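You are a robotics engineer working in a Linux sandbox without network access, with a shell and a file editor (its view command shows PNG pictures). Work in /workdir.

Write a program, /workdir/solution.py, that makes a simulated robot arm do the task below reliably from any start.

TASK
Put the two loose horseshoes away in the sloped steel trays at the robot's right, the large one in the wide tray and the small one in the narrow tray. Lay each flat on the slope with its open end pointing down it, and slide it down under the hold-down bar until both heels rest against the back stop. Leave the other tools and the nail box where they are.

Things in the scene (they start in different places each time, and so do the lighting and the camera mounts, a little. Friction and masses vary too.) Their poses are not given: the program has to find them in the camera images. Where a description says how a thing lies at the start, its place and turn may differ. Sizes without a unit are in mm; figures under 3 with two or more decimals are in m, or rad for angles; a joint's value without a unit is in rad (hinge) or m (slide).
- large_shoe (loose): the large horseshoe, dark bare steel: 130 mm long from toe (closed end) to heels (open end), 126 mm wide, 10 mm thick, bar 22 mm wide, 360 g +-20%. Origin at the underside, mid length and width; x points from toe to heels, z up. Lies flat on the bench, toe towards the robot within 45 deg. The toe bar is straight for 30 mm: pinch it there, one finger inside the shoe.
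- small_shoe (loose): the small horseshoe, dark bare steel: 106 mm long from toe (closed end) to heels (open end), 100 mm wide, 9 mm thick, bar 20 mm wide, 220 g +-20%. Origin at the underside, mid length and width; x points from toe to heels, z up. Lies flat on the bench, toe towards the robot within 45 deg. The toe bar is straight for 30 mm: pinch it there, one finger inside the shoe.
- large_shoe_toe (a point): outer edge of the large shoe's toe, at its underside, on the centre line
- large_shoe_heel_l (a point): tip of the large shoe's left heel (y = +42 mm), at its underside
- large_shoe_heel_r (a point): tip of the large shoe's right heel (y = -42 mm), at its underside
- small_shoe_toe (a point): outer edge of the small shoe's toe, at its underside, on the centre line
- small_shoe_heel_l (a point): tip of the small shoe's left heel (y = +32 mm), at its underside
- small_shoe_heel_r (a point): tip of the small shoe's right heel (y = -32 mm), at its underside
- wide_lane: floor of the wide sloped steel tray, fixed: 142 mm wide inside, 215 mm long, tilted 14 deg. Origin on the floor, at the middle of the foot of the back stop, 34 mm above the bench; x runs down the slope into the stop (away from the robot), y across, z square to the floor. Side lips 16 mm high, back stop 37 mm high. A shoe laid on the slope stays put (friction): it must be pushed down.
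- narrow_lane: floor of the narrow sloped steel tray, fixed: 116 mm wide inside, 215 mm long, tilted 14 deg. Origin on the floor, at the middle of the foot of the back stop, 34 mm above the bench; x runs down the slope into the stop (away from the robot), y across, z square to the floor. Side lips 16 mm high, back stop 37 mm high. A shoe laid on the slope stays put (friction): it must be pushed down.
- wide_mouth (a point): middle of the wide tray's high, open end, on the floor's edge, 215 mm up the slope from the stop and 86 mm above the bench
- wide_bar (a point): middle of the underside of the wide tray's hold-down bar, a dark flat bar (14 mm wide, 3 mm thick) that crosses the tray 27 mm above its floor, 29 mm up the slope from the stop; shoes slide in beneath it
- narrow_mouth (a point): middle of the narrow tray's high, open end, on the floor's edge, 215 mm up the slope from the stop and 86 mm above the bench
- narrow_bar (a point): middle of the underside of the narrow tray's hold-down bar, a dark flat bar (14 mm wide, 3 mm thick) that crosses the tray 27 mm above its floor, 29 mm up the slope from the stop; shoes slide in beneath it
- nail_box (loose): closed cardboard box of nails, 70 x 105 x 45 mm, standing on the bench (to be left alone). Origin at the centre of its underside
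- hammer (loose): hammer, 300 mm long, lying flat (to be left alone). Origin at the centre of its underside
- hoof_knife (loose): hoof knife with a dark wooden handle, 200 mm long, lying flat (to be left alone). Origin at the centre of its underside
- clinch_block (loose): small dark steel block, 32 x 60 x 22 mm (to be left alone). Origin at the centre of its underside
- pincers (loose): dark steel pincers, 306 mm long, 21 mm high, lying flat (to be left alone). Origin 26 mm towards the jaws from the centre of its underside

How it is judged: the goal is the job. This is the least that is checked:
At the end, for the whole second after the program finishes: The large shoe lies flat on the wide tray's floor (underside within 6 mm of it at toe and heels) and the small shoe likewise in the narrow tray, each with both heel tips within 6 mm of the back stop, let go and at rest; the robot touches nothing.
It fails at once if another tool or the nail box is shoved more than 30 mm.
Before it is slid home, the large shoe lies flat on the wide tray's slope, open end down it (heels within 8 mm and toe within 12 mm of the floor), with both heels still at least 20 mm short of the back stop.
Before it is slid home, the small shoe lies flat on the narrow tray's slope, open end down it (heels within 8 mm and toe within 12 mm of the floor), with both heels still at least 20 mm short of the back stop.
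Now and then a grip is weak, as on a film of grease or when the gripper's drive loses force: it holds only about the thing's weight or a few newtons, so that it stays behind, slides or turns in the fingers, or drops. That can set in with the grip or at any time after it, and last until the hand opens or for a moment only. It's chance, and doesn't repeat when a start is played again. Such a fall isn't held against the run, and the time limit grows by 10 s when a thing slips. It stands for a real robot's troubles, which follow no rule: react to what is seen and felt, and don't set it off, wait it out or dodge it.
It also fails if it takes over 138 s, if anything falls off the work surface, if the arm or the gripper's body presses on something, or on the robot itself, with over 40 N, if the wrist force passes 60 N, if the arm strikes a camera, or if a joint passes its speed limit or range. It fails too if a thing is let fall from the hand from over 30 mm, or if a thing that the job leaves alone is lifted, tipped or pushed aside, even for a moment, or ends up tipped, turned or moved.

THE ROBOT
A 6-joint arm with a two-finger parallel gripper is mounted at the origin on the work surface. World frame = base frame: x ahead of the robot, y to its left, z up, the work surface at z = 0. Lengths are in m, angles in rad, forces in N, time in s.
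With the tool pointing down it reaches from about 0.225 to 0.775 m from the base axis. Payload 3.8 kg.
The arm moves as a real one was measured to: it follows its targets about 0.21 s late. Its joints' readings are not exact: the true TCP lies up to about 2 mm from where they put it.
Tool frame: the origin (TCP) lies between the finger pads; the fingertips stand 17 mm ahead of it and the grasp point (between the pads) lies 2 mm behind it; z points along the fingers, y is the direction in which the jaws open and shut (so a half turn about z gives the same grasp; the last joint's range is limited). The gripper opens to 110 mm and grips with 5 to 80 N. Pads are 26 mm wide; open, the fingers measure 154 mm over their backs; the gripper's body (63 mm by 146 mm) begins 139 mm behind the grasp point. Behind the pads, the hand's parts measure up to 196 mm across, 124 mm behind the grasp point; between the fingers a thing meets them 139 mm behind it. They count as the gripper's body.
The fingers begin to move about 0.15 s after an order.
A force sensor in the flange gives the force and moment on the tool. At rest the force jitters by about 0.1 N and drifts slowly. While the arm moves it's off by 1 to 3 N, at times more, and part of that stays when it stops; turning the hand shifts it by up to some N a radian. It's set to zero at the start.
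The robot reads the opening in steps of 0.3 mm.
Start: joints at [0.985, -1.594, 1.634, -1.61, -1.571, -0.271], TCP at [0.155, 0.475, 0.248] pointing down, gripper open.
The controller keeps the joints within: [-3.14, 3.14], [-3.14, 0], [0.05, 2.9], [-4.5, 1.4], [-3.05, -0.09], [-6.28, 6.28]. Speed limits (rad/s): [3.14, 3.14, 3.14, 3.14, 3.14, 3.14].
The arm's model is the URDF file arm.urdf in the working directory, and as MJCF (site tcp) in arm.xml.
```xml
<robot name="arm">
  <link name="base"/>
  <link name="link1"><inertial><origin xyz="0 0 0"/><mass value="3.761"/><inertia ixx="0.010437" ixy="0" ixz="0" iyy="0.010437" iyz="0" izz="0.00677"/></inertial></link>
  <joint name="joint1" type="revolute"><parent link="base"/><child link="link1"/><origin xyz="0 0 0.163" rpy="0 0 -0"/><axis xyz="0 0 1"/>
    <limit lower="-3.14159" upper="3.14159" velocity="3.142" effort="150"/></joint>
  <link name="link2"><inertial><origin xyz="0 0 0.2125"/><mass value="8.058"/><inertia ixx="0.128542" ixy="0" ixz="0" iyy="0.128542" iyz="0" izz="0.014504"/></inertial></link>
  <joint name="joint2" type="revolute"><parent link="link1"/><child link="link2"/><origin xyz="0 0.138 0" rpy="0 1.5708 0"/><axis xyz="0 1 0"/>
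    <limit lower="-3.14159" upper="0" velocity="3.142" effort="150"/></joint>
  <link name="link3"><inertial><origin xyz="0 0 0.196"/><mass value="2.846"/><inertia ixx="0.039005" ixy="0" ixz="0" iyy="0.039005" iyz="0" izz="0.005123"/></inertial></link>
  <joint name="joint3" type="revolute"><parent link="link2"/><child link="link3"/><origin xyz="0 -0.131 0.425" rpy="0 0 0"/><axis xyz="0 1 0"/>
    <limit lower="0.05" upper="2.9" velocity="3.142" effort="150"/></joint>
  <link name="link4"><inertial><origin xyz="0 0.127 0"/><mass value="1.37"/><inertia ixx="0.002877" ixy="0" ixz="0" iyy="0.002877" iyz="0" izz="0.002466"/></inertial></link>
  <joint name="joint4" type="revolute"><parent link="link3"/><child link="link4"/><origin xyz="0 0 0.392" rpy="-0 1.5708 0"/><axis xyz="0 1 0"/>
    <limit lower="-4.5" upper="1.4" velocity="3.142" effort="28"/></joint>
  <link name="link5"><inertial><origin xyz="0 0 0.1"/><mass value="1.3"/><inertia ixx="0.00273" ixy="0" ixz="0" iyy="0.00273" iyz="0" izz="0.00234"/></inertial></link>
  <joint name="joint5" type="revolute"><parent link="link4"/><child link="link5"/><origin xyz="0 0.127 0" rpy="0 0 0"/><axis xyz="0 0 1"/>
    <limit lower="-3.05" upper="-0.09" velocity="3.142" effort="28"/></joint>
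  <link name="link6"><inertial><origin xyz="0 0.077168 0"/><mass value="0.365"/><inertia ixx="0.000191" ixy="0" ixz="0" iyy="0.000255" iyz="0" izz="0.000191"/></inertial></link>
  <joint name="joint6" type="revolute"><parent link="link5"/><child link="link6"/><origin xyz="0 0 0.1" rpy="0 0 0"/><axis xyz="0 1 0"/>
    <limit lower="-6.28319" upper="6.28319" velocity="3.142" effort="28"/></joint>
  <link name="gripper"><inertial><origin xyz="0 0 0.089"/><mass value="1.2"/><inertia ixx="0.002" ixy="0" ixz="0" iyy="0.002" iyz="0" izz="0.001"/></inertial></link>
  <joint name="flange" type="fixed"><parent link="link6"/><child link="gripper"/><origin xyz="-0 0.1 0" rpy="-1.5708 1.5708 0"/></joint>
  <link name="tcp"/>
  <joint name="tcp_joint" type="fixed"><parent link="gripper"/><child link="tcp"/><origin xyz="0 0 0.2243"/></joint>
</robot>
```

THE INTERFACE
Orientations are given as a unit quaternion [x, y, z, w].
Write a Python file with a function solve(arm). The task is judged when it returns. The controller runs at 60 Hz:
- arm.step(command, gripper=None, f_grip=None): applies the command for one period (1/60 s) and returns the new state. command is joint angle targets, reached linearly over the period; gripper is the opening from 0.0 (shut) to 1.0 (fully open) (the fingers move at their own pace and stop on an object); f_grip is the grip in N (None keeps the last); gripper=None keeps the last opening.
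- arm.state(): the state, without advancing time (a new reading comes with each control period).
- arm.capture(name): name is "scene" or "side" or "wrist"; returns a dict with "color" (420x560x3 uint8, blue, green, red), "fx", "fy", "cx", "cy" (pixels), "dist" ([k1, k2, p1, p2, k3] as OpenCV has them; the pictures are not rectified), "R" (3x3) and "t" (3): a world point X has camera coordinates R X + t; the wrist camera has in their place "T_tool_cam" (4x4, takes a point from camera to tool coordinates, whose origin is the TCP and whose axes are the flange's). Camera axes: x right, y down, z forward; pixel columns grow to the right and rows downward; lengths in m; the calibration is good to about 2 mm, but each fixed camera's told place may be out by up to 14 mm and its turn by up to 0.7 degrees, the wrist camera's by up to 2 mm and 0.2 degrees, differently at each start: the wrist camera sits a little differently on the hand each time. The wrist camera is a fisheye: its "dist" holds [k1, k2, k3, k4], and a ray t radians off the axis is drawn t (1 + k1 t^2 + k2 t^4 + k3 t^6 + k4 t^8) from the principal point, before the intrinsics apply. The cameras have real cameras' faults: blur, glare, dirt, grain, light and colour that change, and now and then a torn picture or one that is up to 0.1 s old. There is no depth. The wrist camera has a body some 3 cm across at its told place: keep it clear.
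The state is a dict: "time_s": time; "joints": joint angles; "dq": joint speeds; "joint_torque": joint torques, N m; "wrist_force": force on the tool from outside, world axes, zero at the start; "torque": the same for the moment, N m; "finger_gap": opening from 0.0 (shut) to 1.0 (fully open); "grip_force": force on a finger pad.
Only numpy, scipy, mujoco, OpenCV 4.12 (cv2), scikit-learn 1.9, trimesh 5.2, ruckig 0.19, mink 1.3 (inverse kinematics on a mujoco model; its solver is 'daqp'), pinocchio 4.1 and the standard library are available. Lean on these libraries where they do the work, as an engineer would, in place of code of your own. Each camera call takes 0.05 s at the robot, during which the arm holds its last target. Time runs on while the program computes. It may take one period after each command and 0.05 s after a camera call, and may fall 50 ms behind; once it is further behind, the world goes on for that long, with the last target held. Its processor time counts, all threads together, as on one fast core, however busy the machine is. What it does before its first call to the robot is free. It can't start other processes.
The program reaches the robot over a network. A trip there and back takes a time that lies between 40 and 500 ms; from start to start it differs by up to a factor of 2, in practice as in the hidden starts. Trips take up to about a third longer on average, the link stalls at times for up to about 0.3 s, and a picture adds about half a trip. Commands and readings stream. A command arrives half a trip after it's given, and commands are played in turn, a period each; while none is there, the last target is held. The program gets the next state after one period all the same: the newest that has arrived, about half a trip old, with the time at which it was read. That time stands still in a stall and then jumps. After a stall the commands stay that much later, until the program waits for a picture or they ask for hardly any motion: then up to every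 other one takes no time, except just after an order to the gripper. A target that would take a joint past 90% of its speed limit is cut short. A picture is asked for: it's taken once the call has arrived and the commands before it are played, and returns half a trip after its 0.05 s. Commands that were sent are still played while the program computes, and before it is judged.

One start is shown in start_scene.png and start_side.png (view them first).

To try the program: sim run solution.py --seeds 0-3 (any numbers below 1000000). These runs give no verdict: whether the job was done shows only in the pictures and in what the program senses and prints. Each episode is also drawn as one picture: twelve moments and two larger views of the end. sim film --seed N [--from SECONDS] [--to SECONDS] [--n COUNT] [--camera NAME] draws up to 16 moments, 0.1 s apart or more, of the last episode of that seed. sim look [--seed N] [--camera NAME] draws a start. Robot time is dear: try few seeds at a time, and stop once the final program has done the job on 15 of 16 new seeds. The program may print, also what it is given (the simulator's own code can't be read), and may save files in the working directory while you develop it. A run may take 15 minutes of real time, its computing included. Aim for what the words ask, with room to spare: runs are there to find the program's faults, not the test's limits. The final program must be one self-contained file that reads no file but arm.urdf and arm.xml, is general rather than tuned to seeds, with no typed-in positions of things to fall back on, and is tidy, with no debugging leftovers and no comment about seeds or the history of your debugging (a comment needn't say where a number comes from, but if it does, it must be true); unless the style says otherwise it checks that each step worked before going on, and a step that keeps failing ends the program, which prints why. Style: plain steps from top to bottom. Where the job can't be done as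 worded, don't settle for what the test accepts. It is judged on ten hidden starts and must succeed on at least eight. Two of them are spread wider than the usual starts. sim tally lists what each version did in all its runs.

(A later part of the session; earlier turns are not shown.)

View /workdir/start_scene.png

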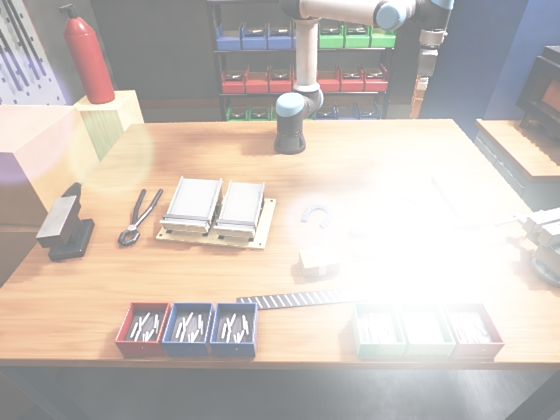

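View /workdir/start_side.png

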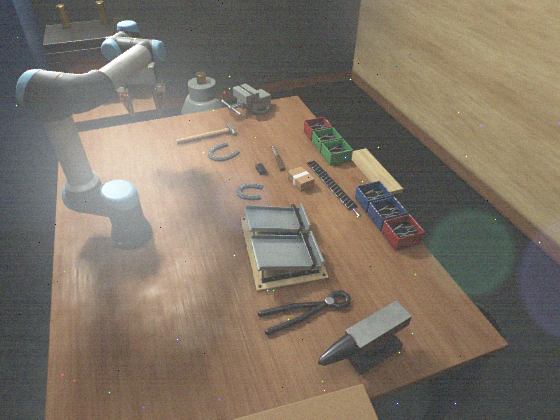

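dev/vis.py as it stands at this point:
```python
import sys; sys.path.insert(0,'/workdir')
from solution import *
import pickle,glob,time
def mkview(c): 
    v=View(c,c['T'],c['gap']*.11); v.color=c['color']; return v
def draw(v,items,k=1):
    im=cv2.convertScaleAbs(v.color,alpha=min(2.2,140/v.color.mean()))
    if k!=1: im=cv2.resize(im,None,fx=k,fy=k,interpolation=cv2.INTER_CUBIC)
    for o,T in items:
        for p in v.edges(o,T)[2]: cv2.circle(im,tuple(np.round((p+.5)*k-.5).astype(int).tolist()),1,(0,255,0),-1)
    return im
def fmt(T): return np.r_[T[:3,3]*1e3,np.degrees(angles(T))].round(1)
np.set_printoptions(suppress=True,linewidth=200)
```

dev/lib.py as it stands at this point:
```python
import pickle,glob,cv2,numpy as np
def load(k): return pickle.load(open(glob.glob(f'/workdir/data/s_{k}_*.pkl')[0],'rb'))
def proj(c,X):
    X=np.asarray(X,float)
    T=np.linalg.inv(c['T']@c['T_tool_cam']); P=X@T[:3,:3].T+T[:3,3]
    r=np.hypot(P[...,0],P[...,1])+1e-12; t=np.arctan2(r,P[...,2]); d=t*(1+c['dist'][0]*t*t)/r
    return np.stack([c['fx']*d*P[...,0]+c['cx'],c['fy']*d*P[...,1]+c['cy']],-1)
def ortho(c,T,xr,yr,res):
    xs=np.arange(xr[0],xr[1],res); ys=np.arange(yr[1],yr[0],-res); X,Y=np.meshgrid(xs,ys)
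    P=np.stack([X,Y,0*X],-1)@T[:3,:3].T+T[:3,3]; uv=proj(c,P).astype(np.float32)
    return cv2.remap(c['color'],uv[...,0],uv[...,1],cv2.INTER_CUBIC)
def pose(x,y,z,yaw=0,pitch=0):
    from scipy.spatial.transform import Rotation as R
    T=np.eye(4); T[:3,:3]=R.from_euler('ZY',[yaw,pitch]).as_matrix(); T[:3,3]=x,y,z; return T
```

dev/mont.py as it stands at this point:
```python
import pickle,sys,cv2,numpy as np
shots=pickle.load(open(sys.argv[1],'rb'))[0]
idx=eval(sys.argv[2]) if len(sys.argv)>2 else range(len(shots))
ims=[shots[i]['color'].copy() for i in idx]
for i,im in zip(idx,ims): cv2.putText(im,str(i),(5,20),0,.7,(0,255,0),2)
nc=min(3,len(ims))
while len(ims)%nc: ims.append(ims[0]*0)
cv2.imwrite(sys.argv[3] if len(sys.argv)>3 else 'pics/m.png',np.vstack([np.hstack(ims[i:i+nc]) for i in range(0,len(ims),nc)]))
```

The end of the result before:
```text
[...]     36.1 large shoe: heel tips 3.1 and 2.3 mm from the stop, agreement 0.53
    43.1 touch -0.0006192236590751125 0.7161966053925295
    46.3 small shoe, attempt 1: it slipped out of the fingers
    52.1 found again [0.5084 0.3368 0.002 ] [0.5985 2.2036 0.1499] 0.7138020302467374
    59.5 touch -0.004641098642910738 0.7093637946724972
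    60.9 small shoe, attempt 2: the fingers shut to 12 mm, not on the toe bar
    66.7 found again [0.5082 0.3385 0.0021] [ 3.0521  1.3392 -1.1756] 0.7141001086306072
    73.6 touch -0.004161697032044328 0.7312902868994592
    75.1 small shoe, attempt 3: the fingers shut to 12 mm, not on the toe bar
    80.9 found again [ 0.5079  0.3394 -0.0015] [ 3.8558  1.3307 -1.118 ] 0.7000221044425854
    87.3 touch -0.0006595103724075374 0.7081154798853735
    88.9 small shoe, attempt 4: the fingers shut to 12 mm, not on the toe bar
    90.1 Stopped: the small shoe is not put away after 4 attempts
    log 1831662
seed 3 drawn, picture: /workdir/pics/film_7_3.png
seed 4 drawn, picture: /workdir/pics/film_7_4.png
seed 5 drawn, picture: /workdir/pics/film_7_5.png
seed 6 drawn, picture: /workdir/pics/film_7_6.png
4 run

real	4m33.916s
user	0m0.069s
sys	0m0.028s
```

```bash
cd /workdir; cat > dev/tr.py <<'EOF'
from vis import *
from lib import load
sh,log=load(sys.argv[1]); a,b=map(float,sys.argv[2:4]); st=int(sys.argv[4]) if len(sys.argv)>4 else 5
import os; os.chdir('/workdir')
c=mink.Configuration(mujoco.MjModel.from_xml_path('arm.xml'))
def fk(q): c.update(np.array(q)); return c.get_transform_frame_to_world('tcp','site').as_matrix()
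for i,(q,s,k) in enumerate(log):
    if a<=s['time_s']<=b and (i%st==0 or k): print('%.2f'%s['time_s'],(fk(q)[:3,3]*1e3).round(1),(fk(s['joints'])[:3,3]*1e3).round(1),'gap %.1f F %.1f'%(s['finger_gap']*110,s['grip_force']),np.round(s['wrist_force'],1),np.round(s['torque'],2),k or '')
print([(i,round(s['t'],1)) for i,s in enumerate(sh)])
EOF
python dev/tr.py 1834441 48.8 53.6 5; python dev/tr.py 1834441 66.5 70.5 4;python dev/tr.py 1831662 43.5 46.3 4; python dev/mont.py data/s_1834441_x.pkl "range(9,18)"
```

View /workdir/pics/m.png

```text
48.83 [546.  110.1  17.1] [546.  110.1  19.9] gap 44.1 F 0.0 [-1.6 -1.3  0.8] [-0.07  0.05 -0.01] 
48.90 [546.  110.1  16.6] [545.9 110.1  19.5] gap 44.1 F 0.0 [-1.2 -1.7  0.4] [-0.1   0.07 -0.01] 
48.96 [546.  110.1  16.3] [546.  110.1  19.2] gap 44.1 F 0.0 [-1.  -2.2  0.5] [-0.12  0.03 -0.03] 
49.08 [546.  110.1  15.8] [546.  110.1  18.6] gap 44.1 F 0.0 [-1.5 -1.  -0.1] [-0.08  0.07  0.  ] 
49.16 [546.  110.1  15.3] [545.9 110.1  18.2] gap 44.1 F 0.0 [-1.4 -1.3  0.3] [-0.1   0.07 -0.01] 
49.23 [546.  110.1  14.9] [545.9 110.1  17.9] gap 44.1 F 0.0 [-0.7 -1.2 -0.2] [-0.08  0.06 -0.01] 
49.31 [546.  110.1  14.6] [546.  110.1  17.5] gap 44.1 F 0.0 [-1.4 -1.9 -0.3] [-0.1   0.08 -0.01] 
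49.39 [546.  110.1  14.2] [545.9 110.1  17.2] gap 44.1 F 0.0 [-1.3 -2.   0.1] [-0.11  0.07 -0.02] 
49.47 [546.  110.1  13.9] [546.  110.1  16.8] gap 44.1 F 0.0 [-1.2 -1.7  0.1] [-0.12  0.08 -0.02] 
49.53 [546.  110.1  13.6] [546.  110.1  16.6] gap 44.1 F 0.8 [-2.  -1.9  1.6] [-0.11  0.2  -0.01] 
49.66 [546.  110.1  13.6] [546.1 110.1  16.2] gap 44.1 F 3.5 [-4.1 -1.5  6.5] [-0.12  0.89  0.01] 
49.74 [546.  110.1  15.3] [546.2 110.1  15.9] gap 44.1 F 5.4 [-5.4 -1.9 11.6] [-0.12  1.35 -0.01] 
49.83 [546.  110.1  17.1] [546.2 110.1  15.7] gap 44.1 F 7.2 [-7.  -2.  15.5] [-0.13  1.87 -0.  ] 
49.89 [546.  110.1  17.3] [546.3 110.1  15.6] gap 44.1 F 8.6 [-8.4 -1.4 18.1] [-0.13  2.27 -0.01] 
49.99 [546.  110.1  17.3] [546.4 110.1  15.4] gap 44.1 F 10.7 [-10.1  -2.   22.8] [-0.15  2.86 -0.02] 
50.03 [546.  110.1  17.3] [546.4 110.1  15.3] gap 44.1 F 11.5 [-10.8  -2.   23.8] [-0.18  3.11 -0.02] 
50.12 [546.  110.1  17.3] [546.4 110.1  15.2] gap 44.1 F 13.0 [-12.1  -2.   26.8] [-0.2   3.54 -0.03] 
50.23 [546.  110.1  17.3] [546.3 110.1  15.5] gap 44.1 F 9.9 [-9.9 -2.2 20.5] [-0.18  2.84 -0.02] 
50.30 [546.  110.1  17.3] [546.2 110.1  16. ] gap 44.1 F 4.9 [-5.8 -1.8 10.7] [-0.17  1.54 -0.02] 
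50.37 [546.  110.1  17.3] [546.1 110.1  16.4] gap 44.1 F 1.6 [-2.8 -1.6  3.9] [-0.12  0.56 -0.02] 
50.48 [546.  110.1  17.3] [546.  110.1  16.9] gap 44.1 F 0.0 [-0.7 -0.4  0.4] [-0.03  0.01 -0.  ] 
50.53 [546.  110.1  17.3] [546.  110.1  17. ] gap 44.1 F 0.0 [-0.6 -0.9  0.7] [-0.06  0.03 -0.01] {'gripper': 0.0, 'f_grip': 70.0}
50.58 [546.  110.1  17.3] [546.  110.1  17.1] gap 44.1 F 0.0 [-0.5 -1.5 -0. ] [-0.06  0.02 -0.01] 
50.63 [546.  110.1  17.3] [546.  110.1  17.2] gap 44.1 F 0.0 [-0.7 -0.7 -0.1] [-0.05  0.03  0.  ] 
50.74 [546.  110.1  17.3] [546.  110.1  17.3] gap 44.1 F 0.0 [-0.5 -0.5 -0.5] [-0.05  0.03 -0.01] 
50.81 [546.  110.1  17.3] [546.  110.1  17.3] gap 44.1 F 0.0 [-0.8 -0.8 -0.1] [-0.07  0.04 -0.01] 
50.87 [546.  110.1  17.3] [546.  110.1  17.3] gap 44.1 F 0.0 [-0.7 -1.  -0.5] [-0.07  0.04 -0.01] 
50.98 [546.  110.1  17.3] [546.  110.1  17.3] gap 44.1 F 0.0 [-0.5 -1.1 -0.1] [-0.06  0.04 -0.01] 
51.07 [546.  110.1  17.3] [545.9 110.1  17.3] gap 44.1 F 0.0 [-1.  -0.6 -0.6] [-0.07  0.04 -0.02] 
51.16 [546.  110.1  17.3] [546.  110.1  17.3] gap 29.8 F 1.7 [ 1.9 -0.7 -1.6] [ 0.13 -1.07 -0.06] 
51.23 [546.  110.1  17.3] [545.9 110.   17.3] gap 17.2 F 67.3 [-1.2 -1.9  0.1] [-0.3   0.21  0.01] 
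51.32 [546.  110.1  17.3] [545.9 110.   17.3] gap 17.2 F 67.4 [-0.9 -1.7  0.2] [-0.34  0.2   0.01] 
51.41 [546.  110.1  17.3] [545.9 110.   17.3] gap 17.2 F 67.4 [-1.  -1.7  0.3] [-0.35  0.19  0.01] 
51.49 [546.  110.1  17.3] [545.9 110.   17.3] gap 17.2 F 67.4 [-0.9 -1.9  0.3] [-0.35  0.2   0.01] 
51.58 [546.  110.1  18.3] [545.9 110.   17.3] gap 17.2 F 67.4 [-1.  -1.6  0.5] [-0.35  0.2   0.01] 
51.66 [546.  110.1  22.9] [545.9 110.   17.3] gap 17.2 F 67.4 [-0.9 -1.6  0.7] [-0.35  0.2   0.01] 
51.74 [545.9 110.1  29.8] [545.9 110.   17.3] gap 17.2 F 67.4 [-0.8 -1.6  0.6] [-0.34  0.2   0.02] 
51.83 [546.  110.1  35.4] [545.9 110.   17.3] gap 17.2 F 67.4 [-0.8 -2.1  0.6] [-0.35  0.2   0.01] 
51.88 [546.  110.1  37.2] [545.9 110.   17.3] gap 17.2 F 67.4 [-1.2 -1.5  0.2] [-0.35  0.2   0.02] 
51.99 [546.  110.1  37.3] [545.9 110.   17.3] gap 17.2 F 67.4 [-0.7 -1.6  0.4] [-0.35  0.19  0.02] 
52.08 [546.  110.1  37.3] [545.8 110.1  17.4] gap 17.2 F 67.4 [-0.6 -1.1 -1.9] [-0.08 -0.    0.  ] 
52.15 [546.  110.1  37.3] [545.7 110.1  18.4] gap 17.2 F 67.4 [-1.5 -1.8 -2.2] [-0.1   0.15 -0.02] 
52.21 [546.  110.1  37.3] [545.6 110.1  20.3] gap 17.2 F 67.4 [-0.9 -1.2 -3. ] [-0.09  0.17  0.  ] 
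52.32 [546.  110.1  37.3] [545.7 110.1  26.4] gap 17.2 F 67.4 [-0.4 -1.  -3.3] [-0.1   0.15 -0.02] 
52.37 [546.  110.1  37.3] [545.8 110.1  29.4] gap 17.2 F 67.4 [-0.1 -1.2 -1.7] [-0.12  0.12 -0.02] 
52.49 [546.  110.1  37.3] [545.9 110.1  34.4] gap 17.2 F 67.4 [-1.1 -1.7 -1.7] [-0.1   0.13 -0.02] 
52.58 [546.  110.1  37.3] [545.8 110.1  35.9] gap 17.2 F 67.4 [-0.8 -1.6 -2.2] [-0.08  0.15 -0.01] 
52.65 [546.  110.1  37.3] [545.8 110.1  36.5] gap 17.2 F 67.4 [-1.2 -1.4 -2.7] [-0.1   0.16 -0.  ] 
53.38 [546.  110.1  37.3] [546.  110.1  37.3] gap 0.3 F 0.0 [-1.  -1.5  0.4] [-0.07  0.05 -0.02] 
53.43 [546.  110.1  37.3] [545.9 110.1  37.3] gap 0.3 F 0.0 [-0.9 -1.3  0.4] [-0.07  0.04 -0.01] {'gripper': 0.39999999999999997, 'f_grip': 70.0}
53.48 [546.  110.1  37.3] [546.  110.1  37.3] gap 0.3 F 0.0 [-1.  -1.   0.4] [-0.07  0.04 -0.02] 
53.58 [546.  110.1  37.3] [545.9 110.1  37.3] gap 0.3 F 0.0 [-1.  -1.4  0.5] [-0.08  0.05 -0.01] 
[(0, 2.8), (1, 5.6), (2, 8.3), (3, 10.9), (4, 16.4), (5, 23.5), (6, 27.7), (7, 34.2), (8, 42.4), (9, 46.2), (10, 53.4), (11, 57.8), (12, 60.2), (13, 64.1), (14, 73.3), (15, 75.7), (16, 79.6), (17, 88.8), (18, 91.2), (19, 95.6)]
66.54 [550.1 110.7  14.8] [550.1 110.7  17.7] gap 44.1 F 0.0 [-1.6 -1.3  1.3] [-0.03  0.03 -0.  ] 
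66.61 [550.1 110.7  14.5] [550.1 110.7  17.4] gap 44.1 F 0.0 [-1.3 -1.2  0.6] [-0.02  0.06  0.01] 
66.67 [550.1 110.7  14.2] [550.1 110.7  17.1] gap 44.1 F 0.0 [-0.6 -1.   0.6] [-0.04  0.02 -0.02] 
66.73 [550.1 110.7  13.9] [550.1 110.7  16.8] gap 44.1 F 0.0 [-0.6 -1.   0.3] [-0.05  0.04 -0.01] 
66.79 [550.1 110.7  13.6] [550.1 110.7  16.5] gap 44.1 F 0.6 [-1.5 -0.8  0.7] [-0.05  0.12  0.01] 
66.88 [550.1 110.7  13.2] [550.2 110.7  16.1] gap 44.1 F 1.5 [-1.2 -0.4  2.9] [-0.02  0.26  0.  ] 
66.92 [550.1 110.7  13. ] [550.2 110.7  15.9] gap 44.1 F 2.0 [-1.5 -0.5  4.2] [-0.02  0.32 -0.  ] 
66.97 [550.1 110.7  12.9] [550.3 110.7  15.7] gap 44.1 F 2.5 [-1.7 -0.6  5.1] [-0.02  0.41 -0.  ] 
67.07 [550.1 110.7  13.4] [550.3 110.7  15.5] gap 44.1 F 3.3 [-2.3 -1.3  6.6] [-0.06  0.56 -0.02] 
67.12 [550.1 110.7  15.2] [550.4 110.7  15.3] gap 44.1 F 3.7 [-2.7 -1.4  7.4] [-0.06  0.66 -0.01] 
67.17 [550.1 110.7  16.6] [550.4 110.7  15.2] gap 44.1 F 4.2 [-3.1 -1.   8.8] [-0.05  0.75 -0.  ] 
67.24 [550.1 110.7  16.8] [550.4 110.7  14.9] gap 44.1 F 4.9 [-3.6 -1.  10.2] [-0.06  0.92 -0.01] 
67.34 [550.1 110.7  16.8] [550.5 110.7  14.6] gap 44.1 F 6.0 [-4.6 -0.8 12.2] [-0.05  1.12 -0.01] 
67.41 [550.1 110.7  16.8] [550.6 110.7  14.4] gap 44.1 F 6.7 [-4.6 -1.1 13.7] [-0.07  1.26 -0.02] 
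67.47 [550.1 110.7  16.8] [550.6 110.7  14.2] gap 44.1 F 7.4 [-4.8 -0.9 15.1] [-0.06  1.38 -0.02] 
67.53 [550.1 110.7  16.8] [550.6 110.7  14.1] gap 44.1 F 7.6 [-4.9 -1.1 15.5] [-0.06  1.42 -0.01] 
67.61 [550.1 110.7  16.8] [550.5 110.7  14.4] gap 44.1 F 6.4 [-4.4 -0.4 13.2] [-0.04  1.25 -0.01] 
67.67 [550.1 110.7  16.8] [550.4 110.7  15.1] gap 44.1 F 4.2 [-3.7 -0.6  8.8] [-0.04  0.89 -0.  ] 
67.70 [550.1 110.7  16.8] [550.4 110.7  15.3] gap 44.1 F 3.4 [-2.7 -0.8  7. ] [-0.05  0.76 -0.02] 
67.80 [550.1 110.7  16.8] [550.2 110.7  16.2] gap 44.1 F 1.3 [-2.3 -1.2  2.4] [-0.05  0.39 -0.  ] 
67.86 [550.1 110.7  16.8] [550.2 110.7  16.4] gap 44.1 F 0.7 [-1.2 -0.9  1.8] [-0.03  0.23 -0.01] 
67.94 [550.1 110.7  16.8] [550.1 110.8  16.6] gap 44.1 F 0.3 [-1. -1.  1.] [-0.03  0.13 -0.01] {'gripper': 0.0, 'f_grip': 70.0}
67.97 [550.1 110.7  16.8] [550.1 110.7  16.7] gap 44.1 F 0.2 [-0.6 -0.9  0.8] [-0.04  0.1  -0.01] 
68.05 [550.1 110.7  16.8] [550.1 110.7  16.7] gap 44.1 F 0.1 [-1.2 -1.6  0.7] [-0.05  0.05 -0.01] 
68.12 [550.1 110.7  16.8] [550.1 110.7  16.8] gap 44.1 F 0.1 [-0.8 -1.   0.2] [-0.04  0.05 -0.01] 
68.18 [550.1 110.7  16.8] [550.1 110.7  16.8] gap 44.1 F 0.0 [-0.6 -1.2  0.2] [-0.05  0.04 -0.01] 
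68.24 [550.1 110.7  16.8] [550.1 110.7  16.8] gap 44.1 F 0.0 [-0.7 -1.3 -0. ] [-0.05  0.04 -0.01] 
68.33 [550.1 110.7  16.8] [550.1 110.7  16.8] gap 44.1 F 0.0 [-0.6 -1.1  0. ] [-0.05  0.04 -0.01] 
68.38 [550.1 110.7  16.8] [550.1 110.7  16.8] gap 44.1 F 0.0 [-1.  -1.3  0.3] [-0.06  0.04 -0.02] 
68.47 [550.1 110.7  16.8] [550.1 110.7  16.8] gap 44.1 F 0.0 [-0.9 -1.2  0.4] [-0.05  0.05 -0.01] 
68.54 [550.1 110.7  16.8] [550.1 110.7  16.8] gap 27.2 F 1.4 [ 2.  -0.  -0.8] [ 0.15 -1.03 -0.04] 
68.60 [550.1 110.7  16.8] [550.1 110.7  16.8] gap 12.9 F 72.3 [-2.4 -1.4  0.8] [-0.25  0.44  0.02] 
68.67 [550.1 110.7  16.8] [550.  110.6  16.8] gap 11.9 F 72.4 [-2.1 -2.   1.1] [-0.33  0.31  0.04] 
68.74 [550.1 110.7  16.8] [550.  110.6  16.8] gap 11.9 F 72.4 [-1.7 -1.6  1.1] [-0.32  0.31  0.04] 
68.81 [550.1 110.7  16.8] [550.  110.6  16.8] gap 11.9 F 72.4 [-1.9 -1.8  0.9] [-0.32  0.3   0.04] 
68.87 [550.1 110.7  16.8] [550.  110.6  16.8] gap 11.9 F 72.4 [-2.  -1.9  1.1] [-0.32  0.3   0.04] 
68.92 [550.1 110.7  16.8] [550.  110.6  16.8] gap 11.9 F 72.4 [-1.6 -2.   0.8] [-0.32  0.3   0.04] {'gripper': 0.39999999999999997, 'f_grip': 70.0}
68.93 [550.1 110.7  16.8] [550.  110.6  16.8] gap 11.9 F 72.4 [-2.1 -1.9  0.9] [-0.32  0.3   0.03] 
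68.99 [550.1 110.7  16.8] [550.  110.6  16.8] gap 11.9 F 72.4 [-2.2 -2.2  0.7] [-0.33  0.3   0.04] 
69.06 [550.1 110.7  16.8] [550.  110.6  16.8] gap 11.9 F 72.4 [-1.9 -2.3  0.8] [-0.32  0.3   0.04] 
69.12 [550.1 110.7  16.8] [550.  110.6  16.8] gap 11.9 F 72.4 [-2.3 -1.6  1.2] [-0.32  0.31  0.04] 
69.17 [550.1 110.7  16.8] [550.  110.6  16.8] gap 11.9 F 72.4 [-1.8 -2.   1.1] [-0.32  0.3   0.04] 
69.27 [550.1 110.7  16.8] [550.  110.6  16.8] gap 11.9 F 72.4 [-2.1 -1.8  0.9] [-0.32  0.3   0.03] 
69.33 [550.1 110.7  16.8] [550.  110.6  16.8] gap 11.9 F 72.4 [-1.8 -2.1  1. ] [-0.32  0.3   0.04] 
69.38 [550.1 110.7  16.8] [550.  110.6  16.8] gap 11.9 F 72.4 [-2.2 -1.8  0.7] [-0.32  0.31  0.04] 
69.47 [550.1 110.7  16.8] [550.  110.7  16.8] gap 15.2 F 24.1 [-2.3 -1.   1. ] [0.1  0.37 0.08] 
69.53 [550.1 110.7  16.8] [550.1 110.7  16.8] gap 31.2 F 0.0 [-1.3 -1.7  0.1] [-0.09  0.09 -0.01] 
69.60 [550.1 110.7  16.8] [550.1 110.7  16.8] gap 40.8 F 0.0 [-1.2 -1.9 -0.2] [-0.11  0.1  -0.01] 
69.67 [550.1 110.7  16.8] [550.1 110.7  16.8] gap 43.4 F 0.0 [-1.4 -1.9 -0.5] [-0.09  0.1  -0.02] 
69.73 [550.1 110.7  17.8] [550.1 110.7  16.8] gap 43.8 F 0.0 [-1.2 -1.4  0. ] [-0.1   0.09 -0.02] 
69.79 [550.1 110.8  21.4] [550.1 110.7  16.8] gap 44.1 F 0.0 [-1.1 -1.5  0.1] [-0.1   0.09 -0.  ] 
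69.88 [550.  110.8  27.6] [550.1 110.7  16.8] gap 44.1 F 0.0 [-1.3 -1.7 -0.2] [-0.09  0.09 -0.03] 
69.93 [550.  110.8  34.9] [550.1 110.7  16.8] gap 44.1 F 0.0 [-1.4 -1.3 -0.2] [-0.1   0.09 -0.02] 
70.01 [550.  110.9  41.4] [550.1 110.7  16.8] gap 44.1 F 0.0 [-1.3 -1.6 -0.1] [-0.1   0.09 -0.01] 
70.07 [550.  110.9  45.5] [550.1 110.7  16.8] gap 44.1 F 0.0 [-1.2 -1.5 -0.5] [-0.09  0.09 -0.02] 
70.13 [550.  110.9  46.7] [550.1 110.7  16.8] gap 44.1 F 0.0 [-1.4 -1.7 -0.3] [-0.09  0.09 -0.01] 
70.20 [550.  110.9  46.8] [550.1 110.7  16.8] gap 44.1 F 0.0 [-1.  -1.5 -0.4] [-0.07  0.08 -0.01] 
70.26 [550.  110.9  47.4] [550.  110.7  17.1] gap 44.1 F 0.0 [-0.7 -1.3  0.5] [-0.08  0.03 -0.02] 
70.34 [550.  110.9  50.2] [549.9 110.8  18.9] gap 44.1 F 0.0 [-0.6 -0.8  0.2] [-0.03  0.02  0.  ] 
70.39 [550.  110.9  56.8] [549.9 110.8  21.1] gap 44.1 F 0.0 [-1.4 -1.1 -0.9] [-0.08  0.07 -0.01] 
70.47 [550.  110.9  67.9] [550.  110.8  27. ] gap 44.1 F 0.0 [-0.3 -1.  -0.5] [-0.06  0.03 -0.03] 
[(0, 2.8), (1, 5.6), (2, 8.3), (3, 10.9), (4, 16.4), (5, 23.5), (6, 27.7), (7, 34.2), (8, 42.4), (9, 46.2), (10, 53.4), (11, 57.8), (12, 60.2), (13, 64.1), (14, 73.3), (15, 75.7), (16, 79.6), (17, 88.8), (18, 91.2), (19, 95.6)]
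43.52 [457.1 334.3  17.4] [457.4 334.5  15.4] gap 44.1 F 11.2 [-9.2 -4.1 22.8] [-1.35  2.78  0.03] 
43.58 [457.1 334.3  17.4] [457.3 334.5  15.7] gap 44.1 F 7.5 [-7.1 -2.8 14.9] [-0.98  1.99  0.03] 
43.59 [457.1 334.3  17.4] [457.3 334.5  15.8] gap 44.1 F 6.9 [-6.9 -2.3 13.8] [-0.91  1.86  0.03] 
43.59 [457.1 334.3  17.4] [457.3 334.5  15.8] gap 44.1 F 6.9 [-6.9 -2.3 13.8] [-0.91  1.86  0.03] 
43.79 [457.1 334.3  17.4] [457.1 334.4  16.9] gap 44.1 F 0.0 [-1.9  0.9  1. ] [0.03 0.06 0.01] 
43.86 [457.1 334.3  17.4] [457.1 334.3  17.1] gap 44.1 F 0.0 [-2.   0.6  0.5] [0.04 0.07 0.03] {'gripper': 0.0, 'f_grip': 70.0}
43.92 [457.1 334.3  17.4] [457.1 334.3  17.2] gap 44.1 F 0.0 [-1.6  1.2  0.3] [0.04 0.06 0.02] 
43.98 [457.1 334.3  17.4] [457.1 334.3  17.3] gap 44.1 F 0.0 [-1.6  0.9  0.3] [0.03 0.05 0.02] 
44.06 [457.1 334.3  17.4] [457.1 334.3  17.3] gap 44.1 F 0.0 [-1.7  0.5  0.3] [0.01 0.05 0.02] 
44.11 [457.1 334.3  17.4] [457.1 334.3  17.4] gap 44.1 F 0.0 [-1.9  0.6  0. ] [0.01 0.04 0.02] 
44.18 [457.1 334.3  17.4] [457.1 334.3  17.4] gap 44.1 F 0.0 [-1.6  0.4  0.2] [0.01 0.04 0.03] 
44.24 [457.1 334.3  17.4] [457.1 334.3  17.4] gap 44.1 F 0.0 [-1.6  0.8 -0. ] [0.02 0.04 0.02] 
44.31 [457.1 334.3  17.4] [457.1 334.3  17.4] gap 29.8 F 0.0 [-1.8  0.7 -0.1] [0.02 0.04 0.02] 
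44.39 [457.1 334.3  17.4] [457.  334.4  17.4] gap 17.6 F 61.7 [-2.2  0.5  0.6] [0.06 0.23 0.07] 
44.46 [457.1 334.3  17.4] [457.  334.4  17.4] gap 17.6 F 61.7 [-2.5 -0.2  0.8] [0.06 0.22 0.07] 
44.52 [457.1 334.3  17.4] [457.  334.3  17.4] gap 14.3 F 45.2 [-2.  -0.1  0.3] [-0.03  0.04  0.07] 
44.59 [457.1 334.3  17.4] [457.  334.3  17.4] gap 16.6 F 26.0 [-1.8  0.1  0.2] [0.05 0.03 0.09] 
44.65 [457.1 334.3  17.4] [457.  334.3  17.4] gap 16.9 F 25.1 [-1.8  0.3  0.3] [0.02 0.08 0.09] 
44.73 [457.1 334.3  17.4] [457.  334.3  17.4] gap 16.9 F 24.9 [-2.4 -0.2  0.2] [0.03 0.09 0.08] 
44.78 [457.1 334.3  17.4] [457.  334.3  17.4] gap 16.9 F 24.9 [-2.2  0.3  0.3] [0.03 0.08 0.09] 
44.84 [457.1 334.3  18. ] [457.1 334.3  17.4] gap 16.9 F 24.9 [-2.4  0.5  0.3] [0.03 0.1  0.09] 
44.92 [457.1 334.3  20.7] [457.1 334.3  17.4] gap 16.9 F 24.9 [-1.9  0.4  0.1] [0.03 0.08 0.08] 
44.99 [457.1 334.3  25.7] [457.  334.4  17.4] gap 16.9 F 24.9 [-2.4 -0.1  0.2] [0.03 0.08 0.09] 
45.05 [457.1 334.3  31.2] [457.  334.3  17.4] gap 16.9 F 24.9 [-1.7 -0.4  0.3] [0.03 0.08 0.09] 
45.12 [457.1 334.3  35.5] [457.  334.4  17.4] gap 16.9 F 24.9 [-1.9 -0.   0.2] [0.05 0.06 0.09] 
45.19 [457.1 334.3  37.2] [457.  334.3  17.5] gap 16.9 F 24.8 [-2.   0.5 -0.9] [0.13 0.05 0.06] 
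45.26 [457.1 334.3  37.4] [456.9 334.3  18.3] gap 16.9 F 24.8 [-1.4  0.2 -1.1] [0.1  0.02 0.04] 
45.32 [457.1 334.3  37.4] [456.9 334.3  20.1] gap 16.9 F 24.7 [-1.9 -0.5 -1.5] [0.05 0.02 0.07] 
45.39 [457.1 334.3  37.4] [456.9 334.3  24. ] gap 16.6 F 24.4 [-2.1 -0.1 -2.4] [0.05 0.04 0.05] 
45.45 [457.1 334.3  37.4] [456.9 334.3  27.6] gap 11.3 F 0.3 [-6.9  0.7 -2.2] [0.05 1.17 0.03] 
45.52 [457.1 334.3  37.4] [457.1 334.4  31.8] gap 2.3 F 0.0 [-1.9  0.6  0.3] [0.   0.04 0.04] 
45.58 [457.1 334.3  37.4] [457.2 334.4  34. ] gap 0.7 F 0.0 [-2.   0.1  0.5] [0.02 0.04 0.02] 
45.64 [457.1 334.3  37.4] [457.2 334.4  35.4] gap 0.3 F 0.0 [-1.5  1.  -0.2] [0.01 0.03 0.02] 
45.72 [457.1 334.3  37.4] [457.1 334.4  36.4] gap 0.3 F 0.0 [-2.   0.8  0.5] [0.03 0.06 0.02] 
45.78 [457.1 334.3  37.4] [457.1 334.4  36.9] gap 0.3 F 0.0 [-2.5  0.2 -0.4] [-0.    0.04  0.03] 
46.27 [457.1 334.3  37.4] [457.1 334.3  37.4] gap 0.3 F 0.0 [-2.   0.3 -0.6] [0.01 0.04 0.03] 
46.30 [457.1 334.3  37.4] [457.1 334.3  37.4] gap 0.3 F 0.0 [-2.3  0.2 -0.5] [-0.    0.03  0.03] {'gripper': 0.39999999999999997, 'f_grip': 70.0}
[(0, 2.7), (1, 5.0), (2, 7.3), (3, 9.6), (4, 14.1), (5, 20.1), (6, 23.4), (7, 29.1), (8, 36.1), (9, 40.1), (10, 46.2), (11, 50.1), (12, 52.1), (13, 55.6), (14, 64.7), (15, 66.7), (16, 70.1), (17, 78.9), (18, 80.9), (19, 84.4)]
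```

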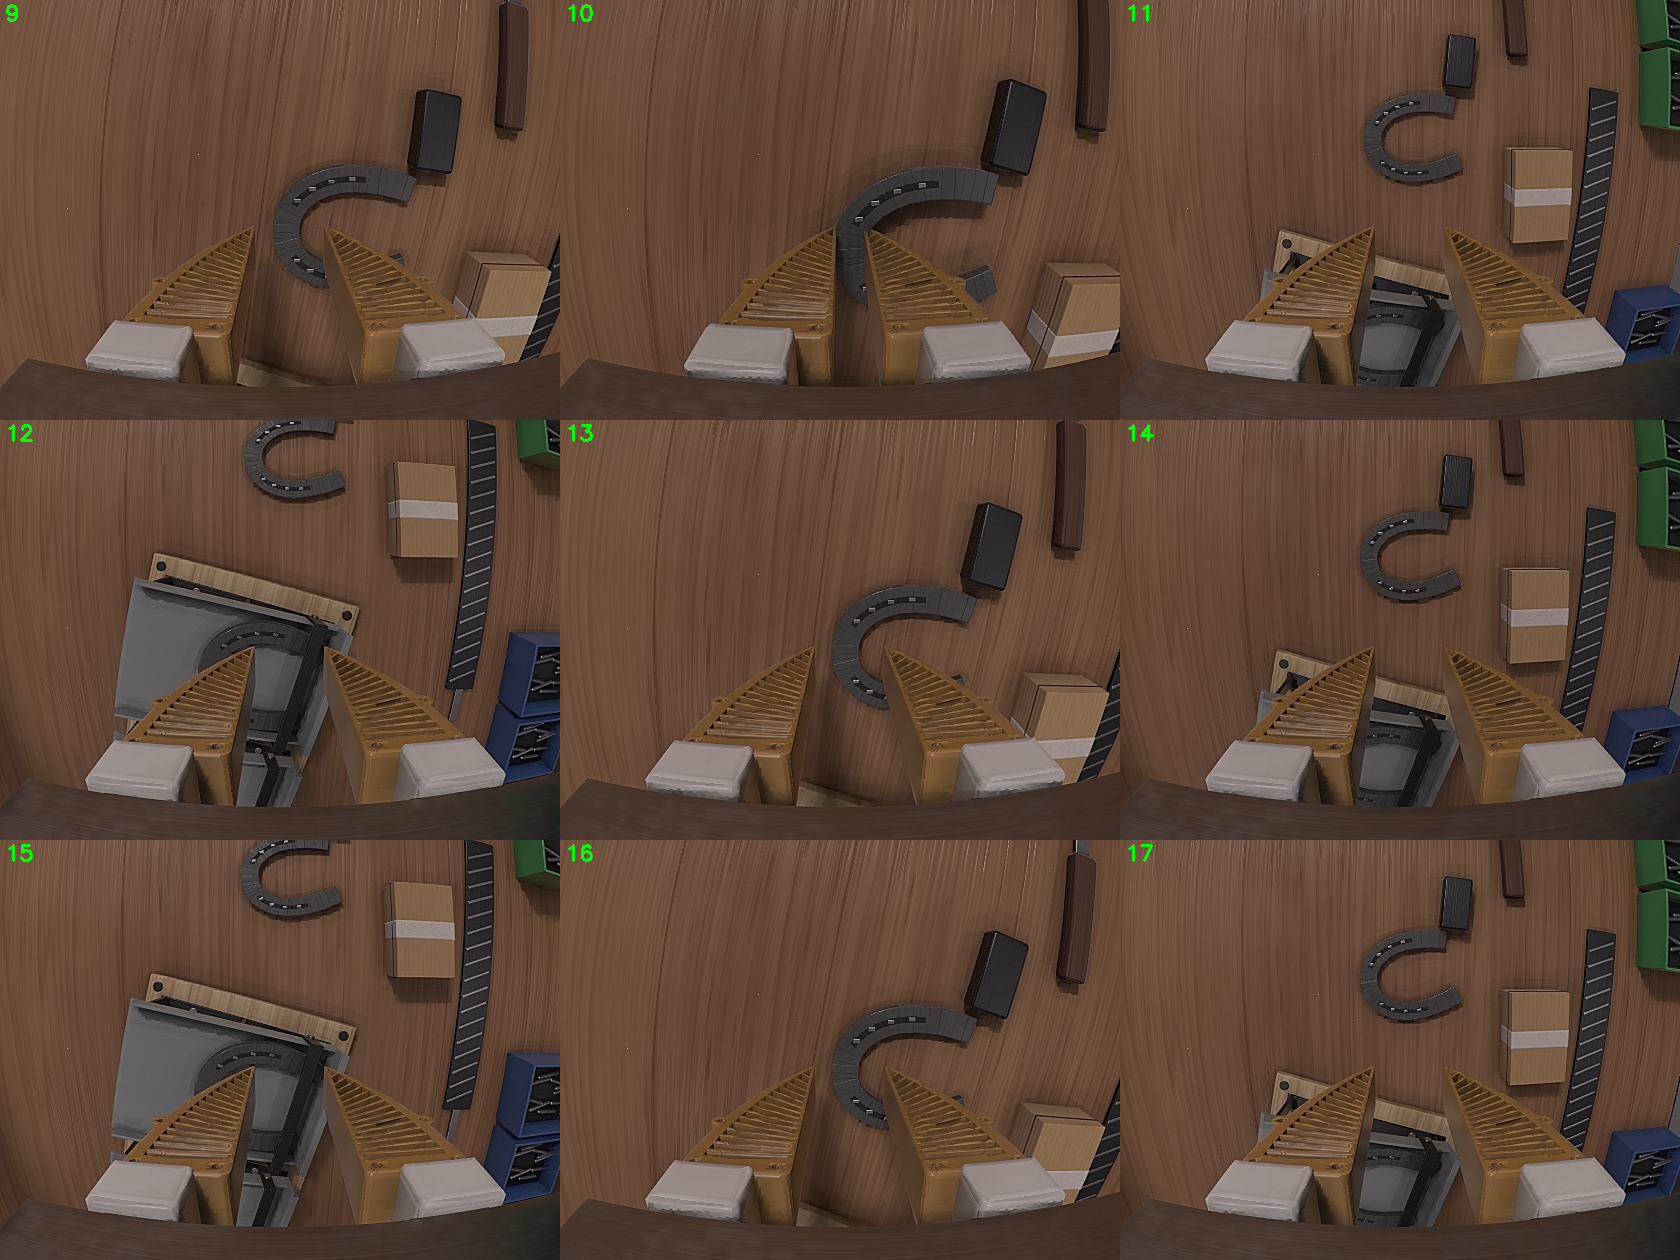

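```bash
cd /workdir; cat > dev/t6.py <<'EOF'
from vis import *
from lib import load
ims=[]
for k,ids in ((1786489,(4,9)),(1820792,(4,)),(1827021,(4,9)),(1834441,(4,9)),(1831662,(4,9))):
    V=[mkview(c) for c in load(k)[0]]
    for s,i in zip((LARGE,SMALL),ids):
        T,m=find_shoe(V[:4],s,pose(.52,.2),(.28,.36),STEEL_ON_EITHER,ON_PLANE); I=np.eye(4)
        f=lambda vs,o,fr=ON_PLANE,T0=T: fit_outline(vs,o,T0,I,fr,(5,3,2))
        d=lambda H,T0=T:fmt(inv(T0)@H)[:4]
        N=V[i+1].tool@inv(s.hand(.001))
        print(k,s.name,'sv sil',d(f(V[:4],s.silhouette)),'close sil',d(f([V[i]],s.silhouette)),'face',d(f([V[i]],s.face)),'face z',d(f([V[i]],s.face,(.01,.01,.004,0,0,.2))),'tool',d(N),'hand sil',d(f([V[i+1]],s.silhouette,T0=N),N),'face',d(f([V[i+1]],s.face,T0=N),N))
        ims.append(draw(V[i],[(s.face,f([V[i]],s.face))],2)[260:660,500:920])
cv2.imwrite('/workdir/pics/m.png',np.vstack([np.hstack(ims[1:5]),np.hstack(ims[5:9])]))
V=[mkview(c) for c in load(1820792)[0]]; lanes,_=find_lanes(V[:4]); s=LARGE; ims=[]
for i in (7,8,10):
    seen=fit_lane([V[i]],lanes['large'],s.lane_width,(4,3))[0]; T=fit_shoe([V[i]],s,in_lane(seen,s,.055 if i==7 else .003),ON_PLANE)[0]; print(fmt(inv(lanes['large'])@seen),fmt(inv(seen)@T))
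    ims.append(draw(V[i],[(s.face,T),(lane_outline(s.lane_width),seen)],2)[0:700,300:1000])
cv2.imwrite('/workdir/pics/m1.png',np.hstack(ims))
EOF
python dev/t6.py
```

View /workdir/pics/m.png

View /workdir/pics/m1.png

```text
1786489 large sv sil [-0.1 -0.7  0.   0.5] close sil [-1.4 -0.9  0.   0.4] face [-1.3 -0.   0.  -0.1] face z [-1.3 -0.1 -0.4 -0.2] tool [ -1.6  -0.9 133.9   0.3] hand sil [ 0.2  0.2  0.  -0.5] face [-0.1  0.4  0.  -0.9]
1786489 small sv sil [ 0.8 -1.2  0.  -0.6] close sil [-1.6 -2.7  0.  -0.5] face [-1.9 -1.8  0.  -1.2] face z [-1.9 -1.7  0.2 -1.2] tool [ -1.8  -2.9 134.2  -0.5] hand sil [-0.4  0.1  0.  -0.7] face [-0.7  0.3  0.  -1. ]
1820792 large sv sil [ 0. -0.  0.  0.] close sil [-1.  -0.8  0.  -0.4] face [-0.8 -0.1  0.  -0.6] face z [-0.8 -0.   0.  -0.6] tool [-1.1 -0.3 19.  -0.5] hand sil [-0.3 -0.3  0.   2.1] face [-0.4  0.4  0.   1.8]
1827021 large sv sil [ 0.5 -0.5  0.   0.9] close sil [-1.8 -0.2  0.   0.9] face [-2.   0.3  0.   0.3] face z [-1.9  0.  -2.2  0.1] tool [-2.2 -0.1 19.   0.9] hand sil [-0.7  0.6  0.   1.5] face [-0.9  1.   0.   1.3]
1827021 small sv sil [-0.   0.   0.   0.1] close sil [-3.5  0.3  0.   0.4] face [-3.9  1.   0.  -0.4] face z [-3.8  0.6 -2.1 -0.4] tool [-4.   1.  19.1 -0.4] hand sil [-0.7  0.9 -0.   4.9] face [-1.3  1.9  0.   4.4]
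1834441 large sv sil [ 0.1 -0.7  0.   1.1] close sil [-1.9 -2.7  0.   1.9] face [-2.  -1.8  0.   1.4] face z [-2.  -2.  -1.4  1.1] tool [-2.2 -2.8 19.1  1.9] hand sil [-0.2  1.1  0.   2. ] face [-0.4  1.7  0.   1.6]
1834441 small sv sil [ 0.1 -0.1  0.  -1.1] close sil [-1.3 -0.4  0.  -1. ] face [-1.6  0.4  0.  -1.5] face z [-1.6  0.2 -0.6 -1.5] tool [-1.7  0.4 19.3 -1.5] hand sil [1.  4.  0.  0.7] face [0.5 4.3 0.  0.3]
1831662 large sv sil [0.3 0.  0.  0.3] close sil [ 0.2 -1.3  0.   0.4] face [ 0.  -0.7  0.  -0.2] face z [-0.  -0.5  0.9 -0.2] tool [-0.3 -1.  18.8 -0.2] hand sil [ 0.7 -0.4  0.   1.5] face [0.4 0.3 0.  1.3]
1831662 small sv sil [-0.  -0.   0.   0.1] close sil [-1.8 -0.9  0.  -0.5] face [-2.3 -0.5  0.  -0.9] face z [-2.3 -0.1  1.7 -0.9] tool [-2.3 -0.5 19.4 -0.9] hand sil [-0.4  3.2 -0.   2.4] face [-0.5  3.7  0.   1.9]
[-0.9  0.  -0.2 -0.2  0.   0. ] [-119.8    1.1   -0.    -0.3    0.     0. ]
[-0.5  0.3 -0.1  0.1  0.  -0. ] [-69.3  -1.2  -0.   -2.7   0.    0. ]
[-0.5 -0.1 -0.1 -0.5  0.   0.1] [-69.   -1.3   0.   -1.5   0.    0. ]
```

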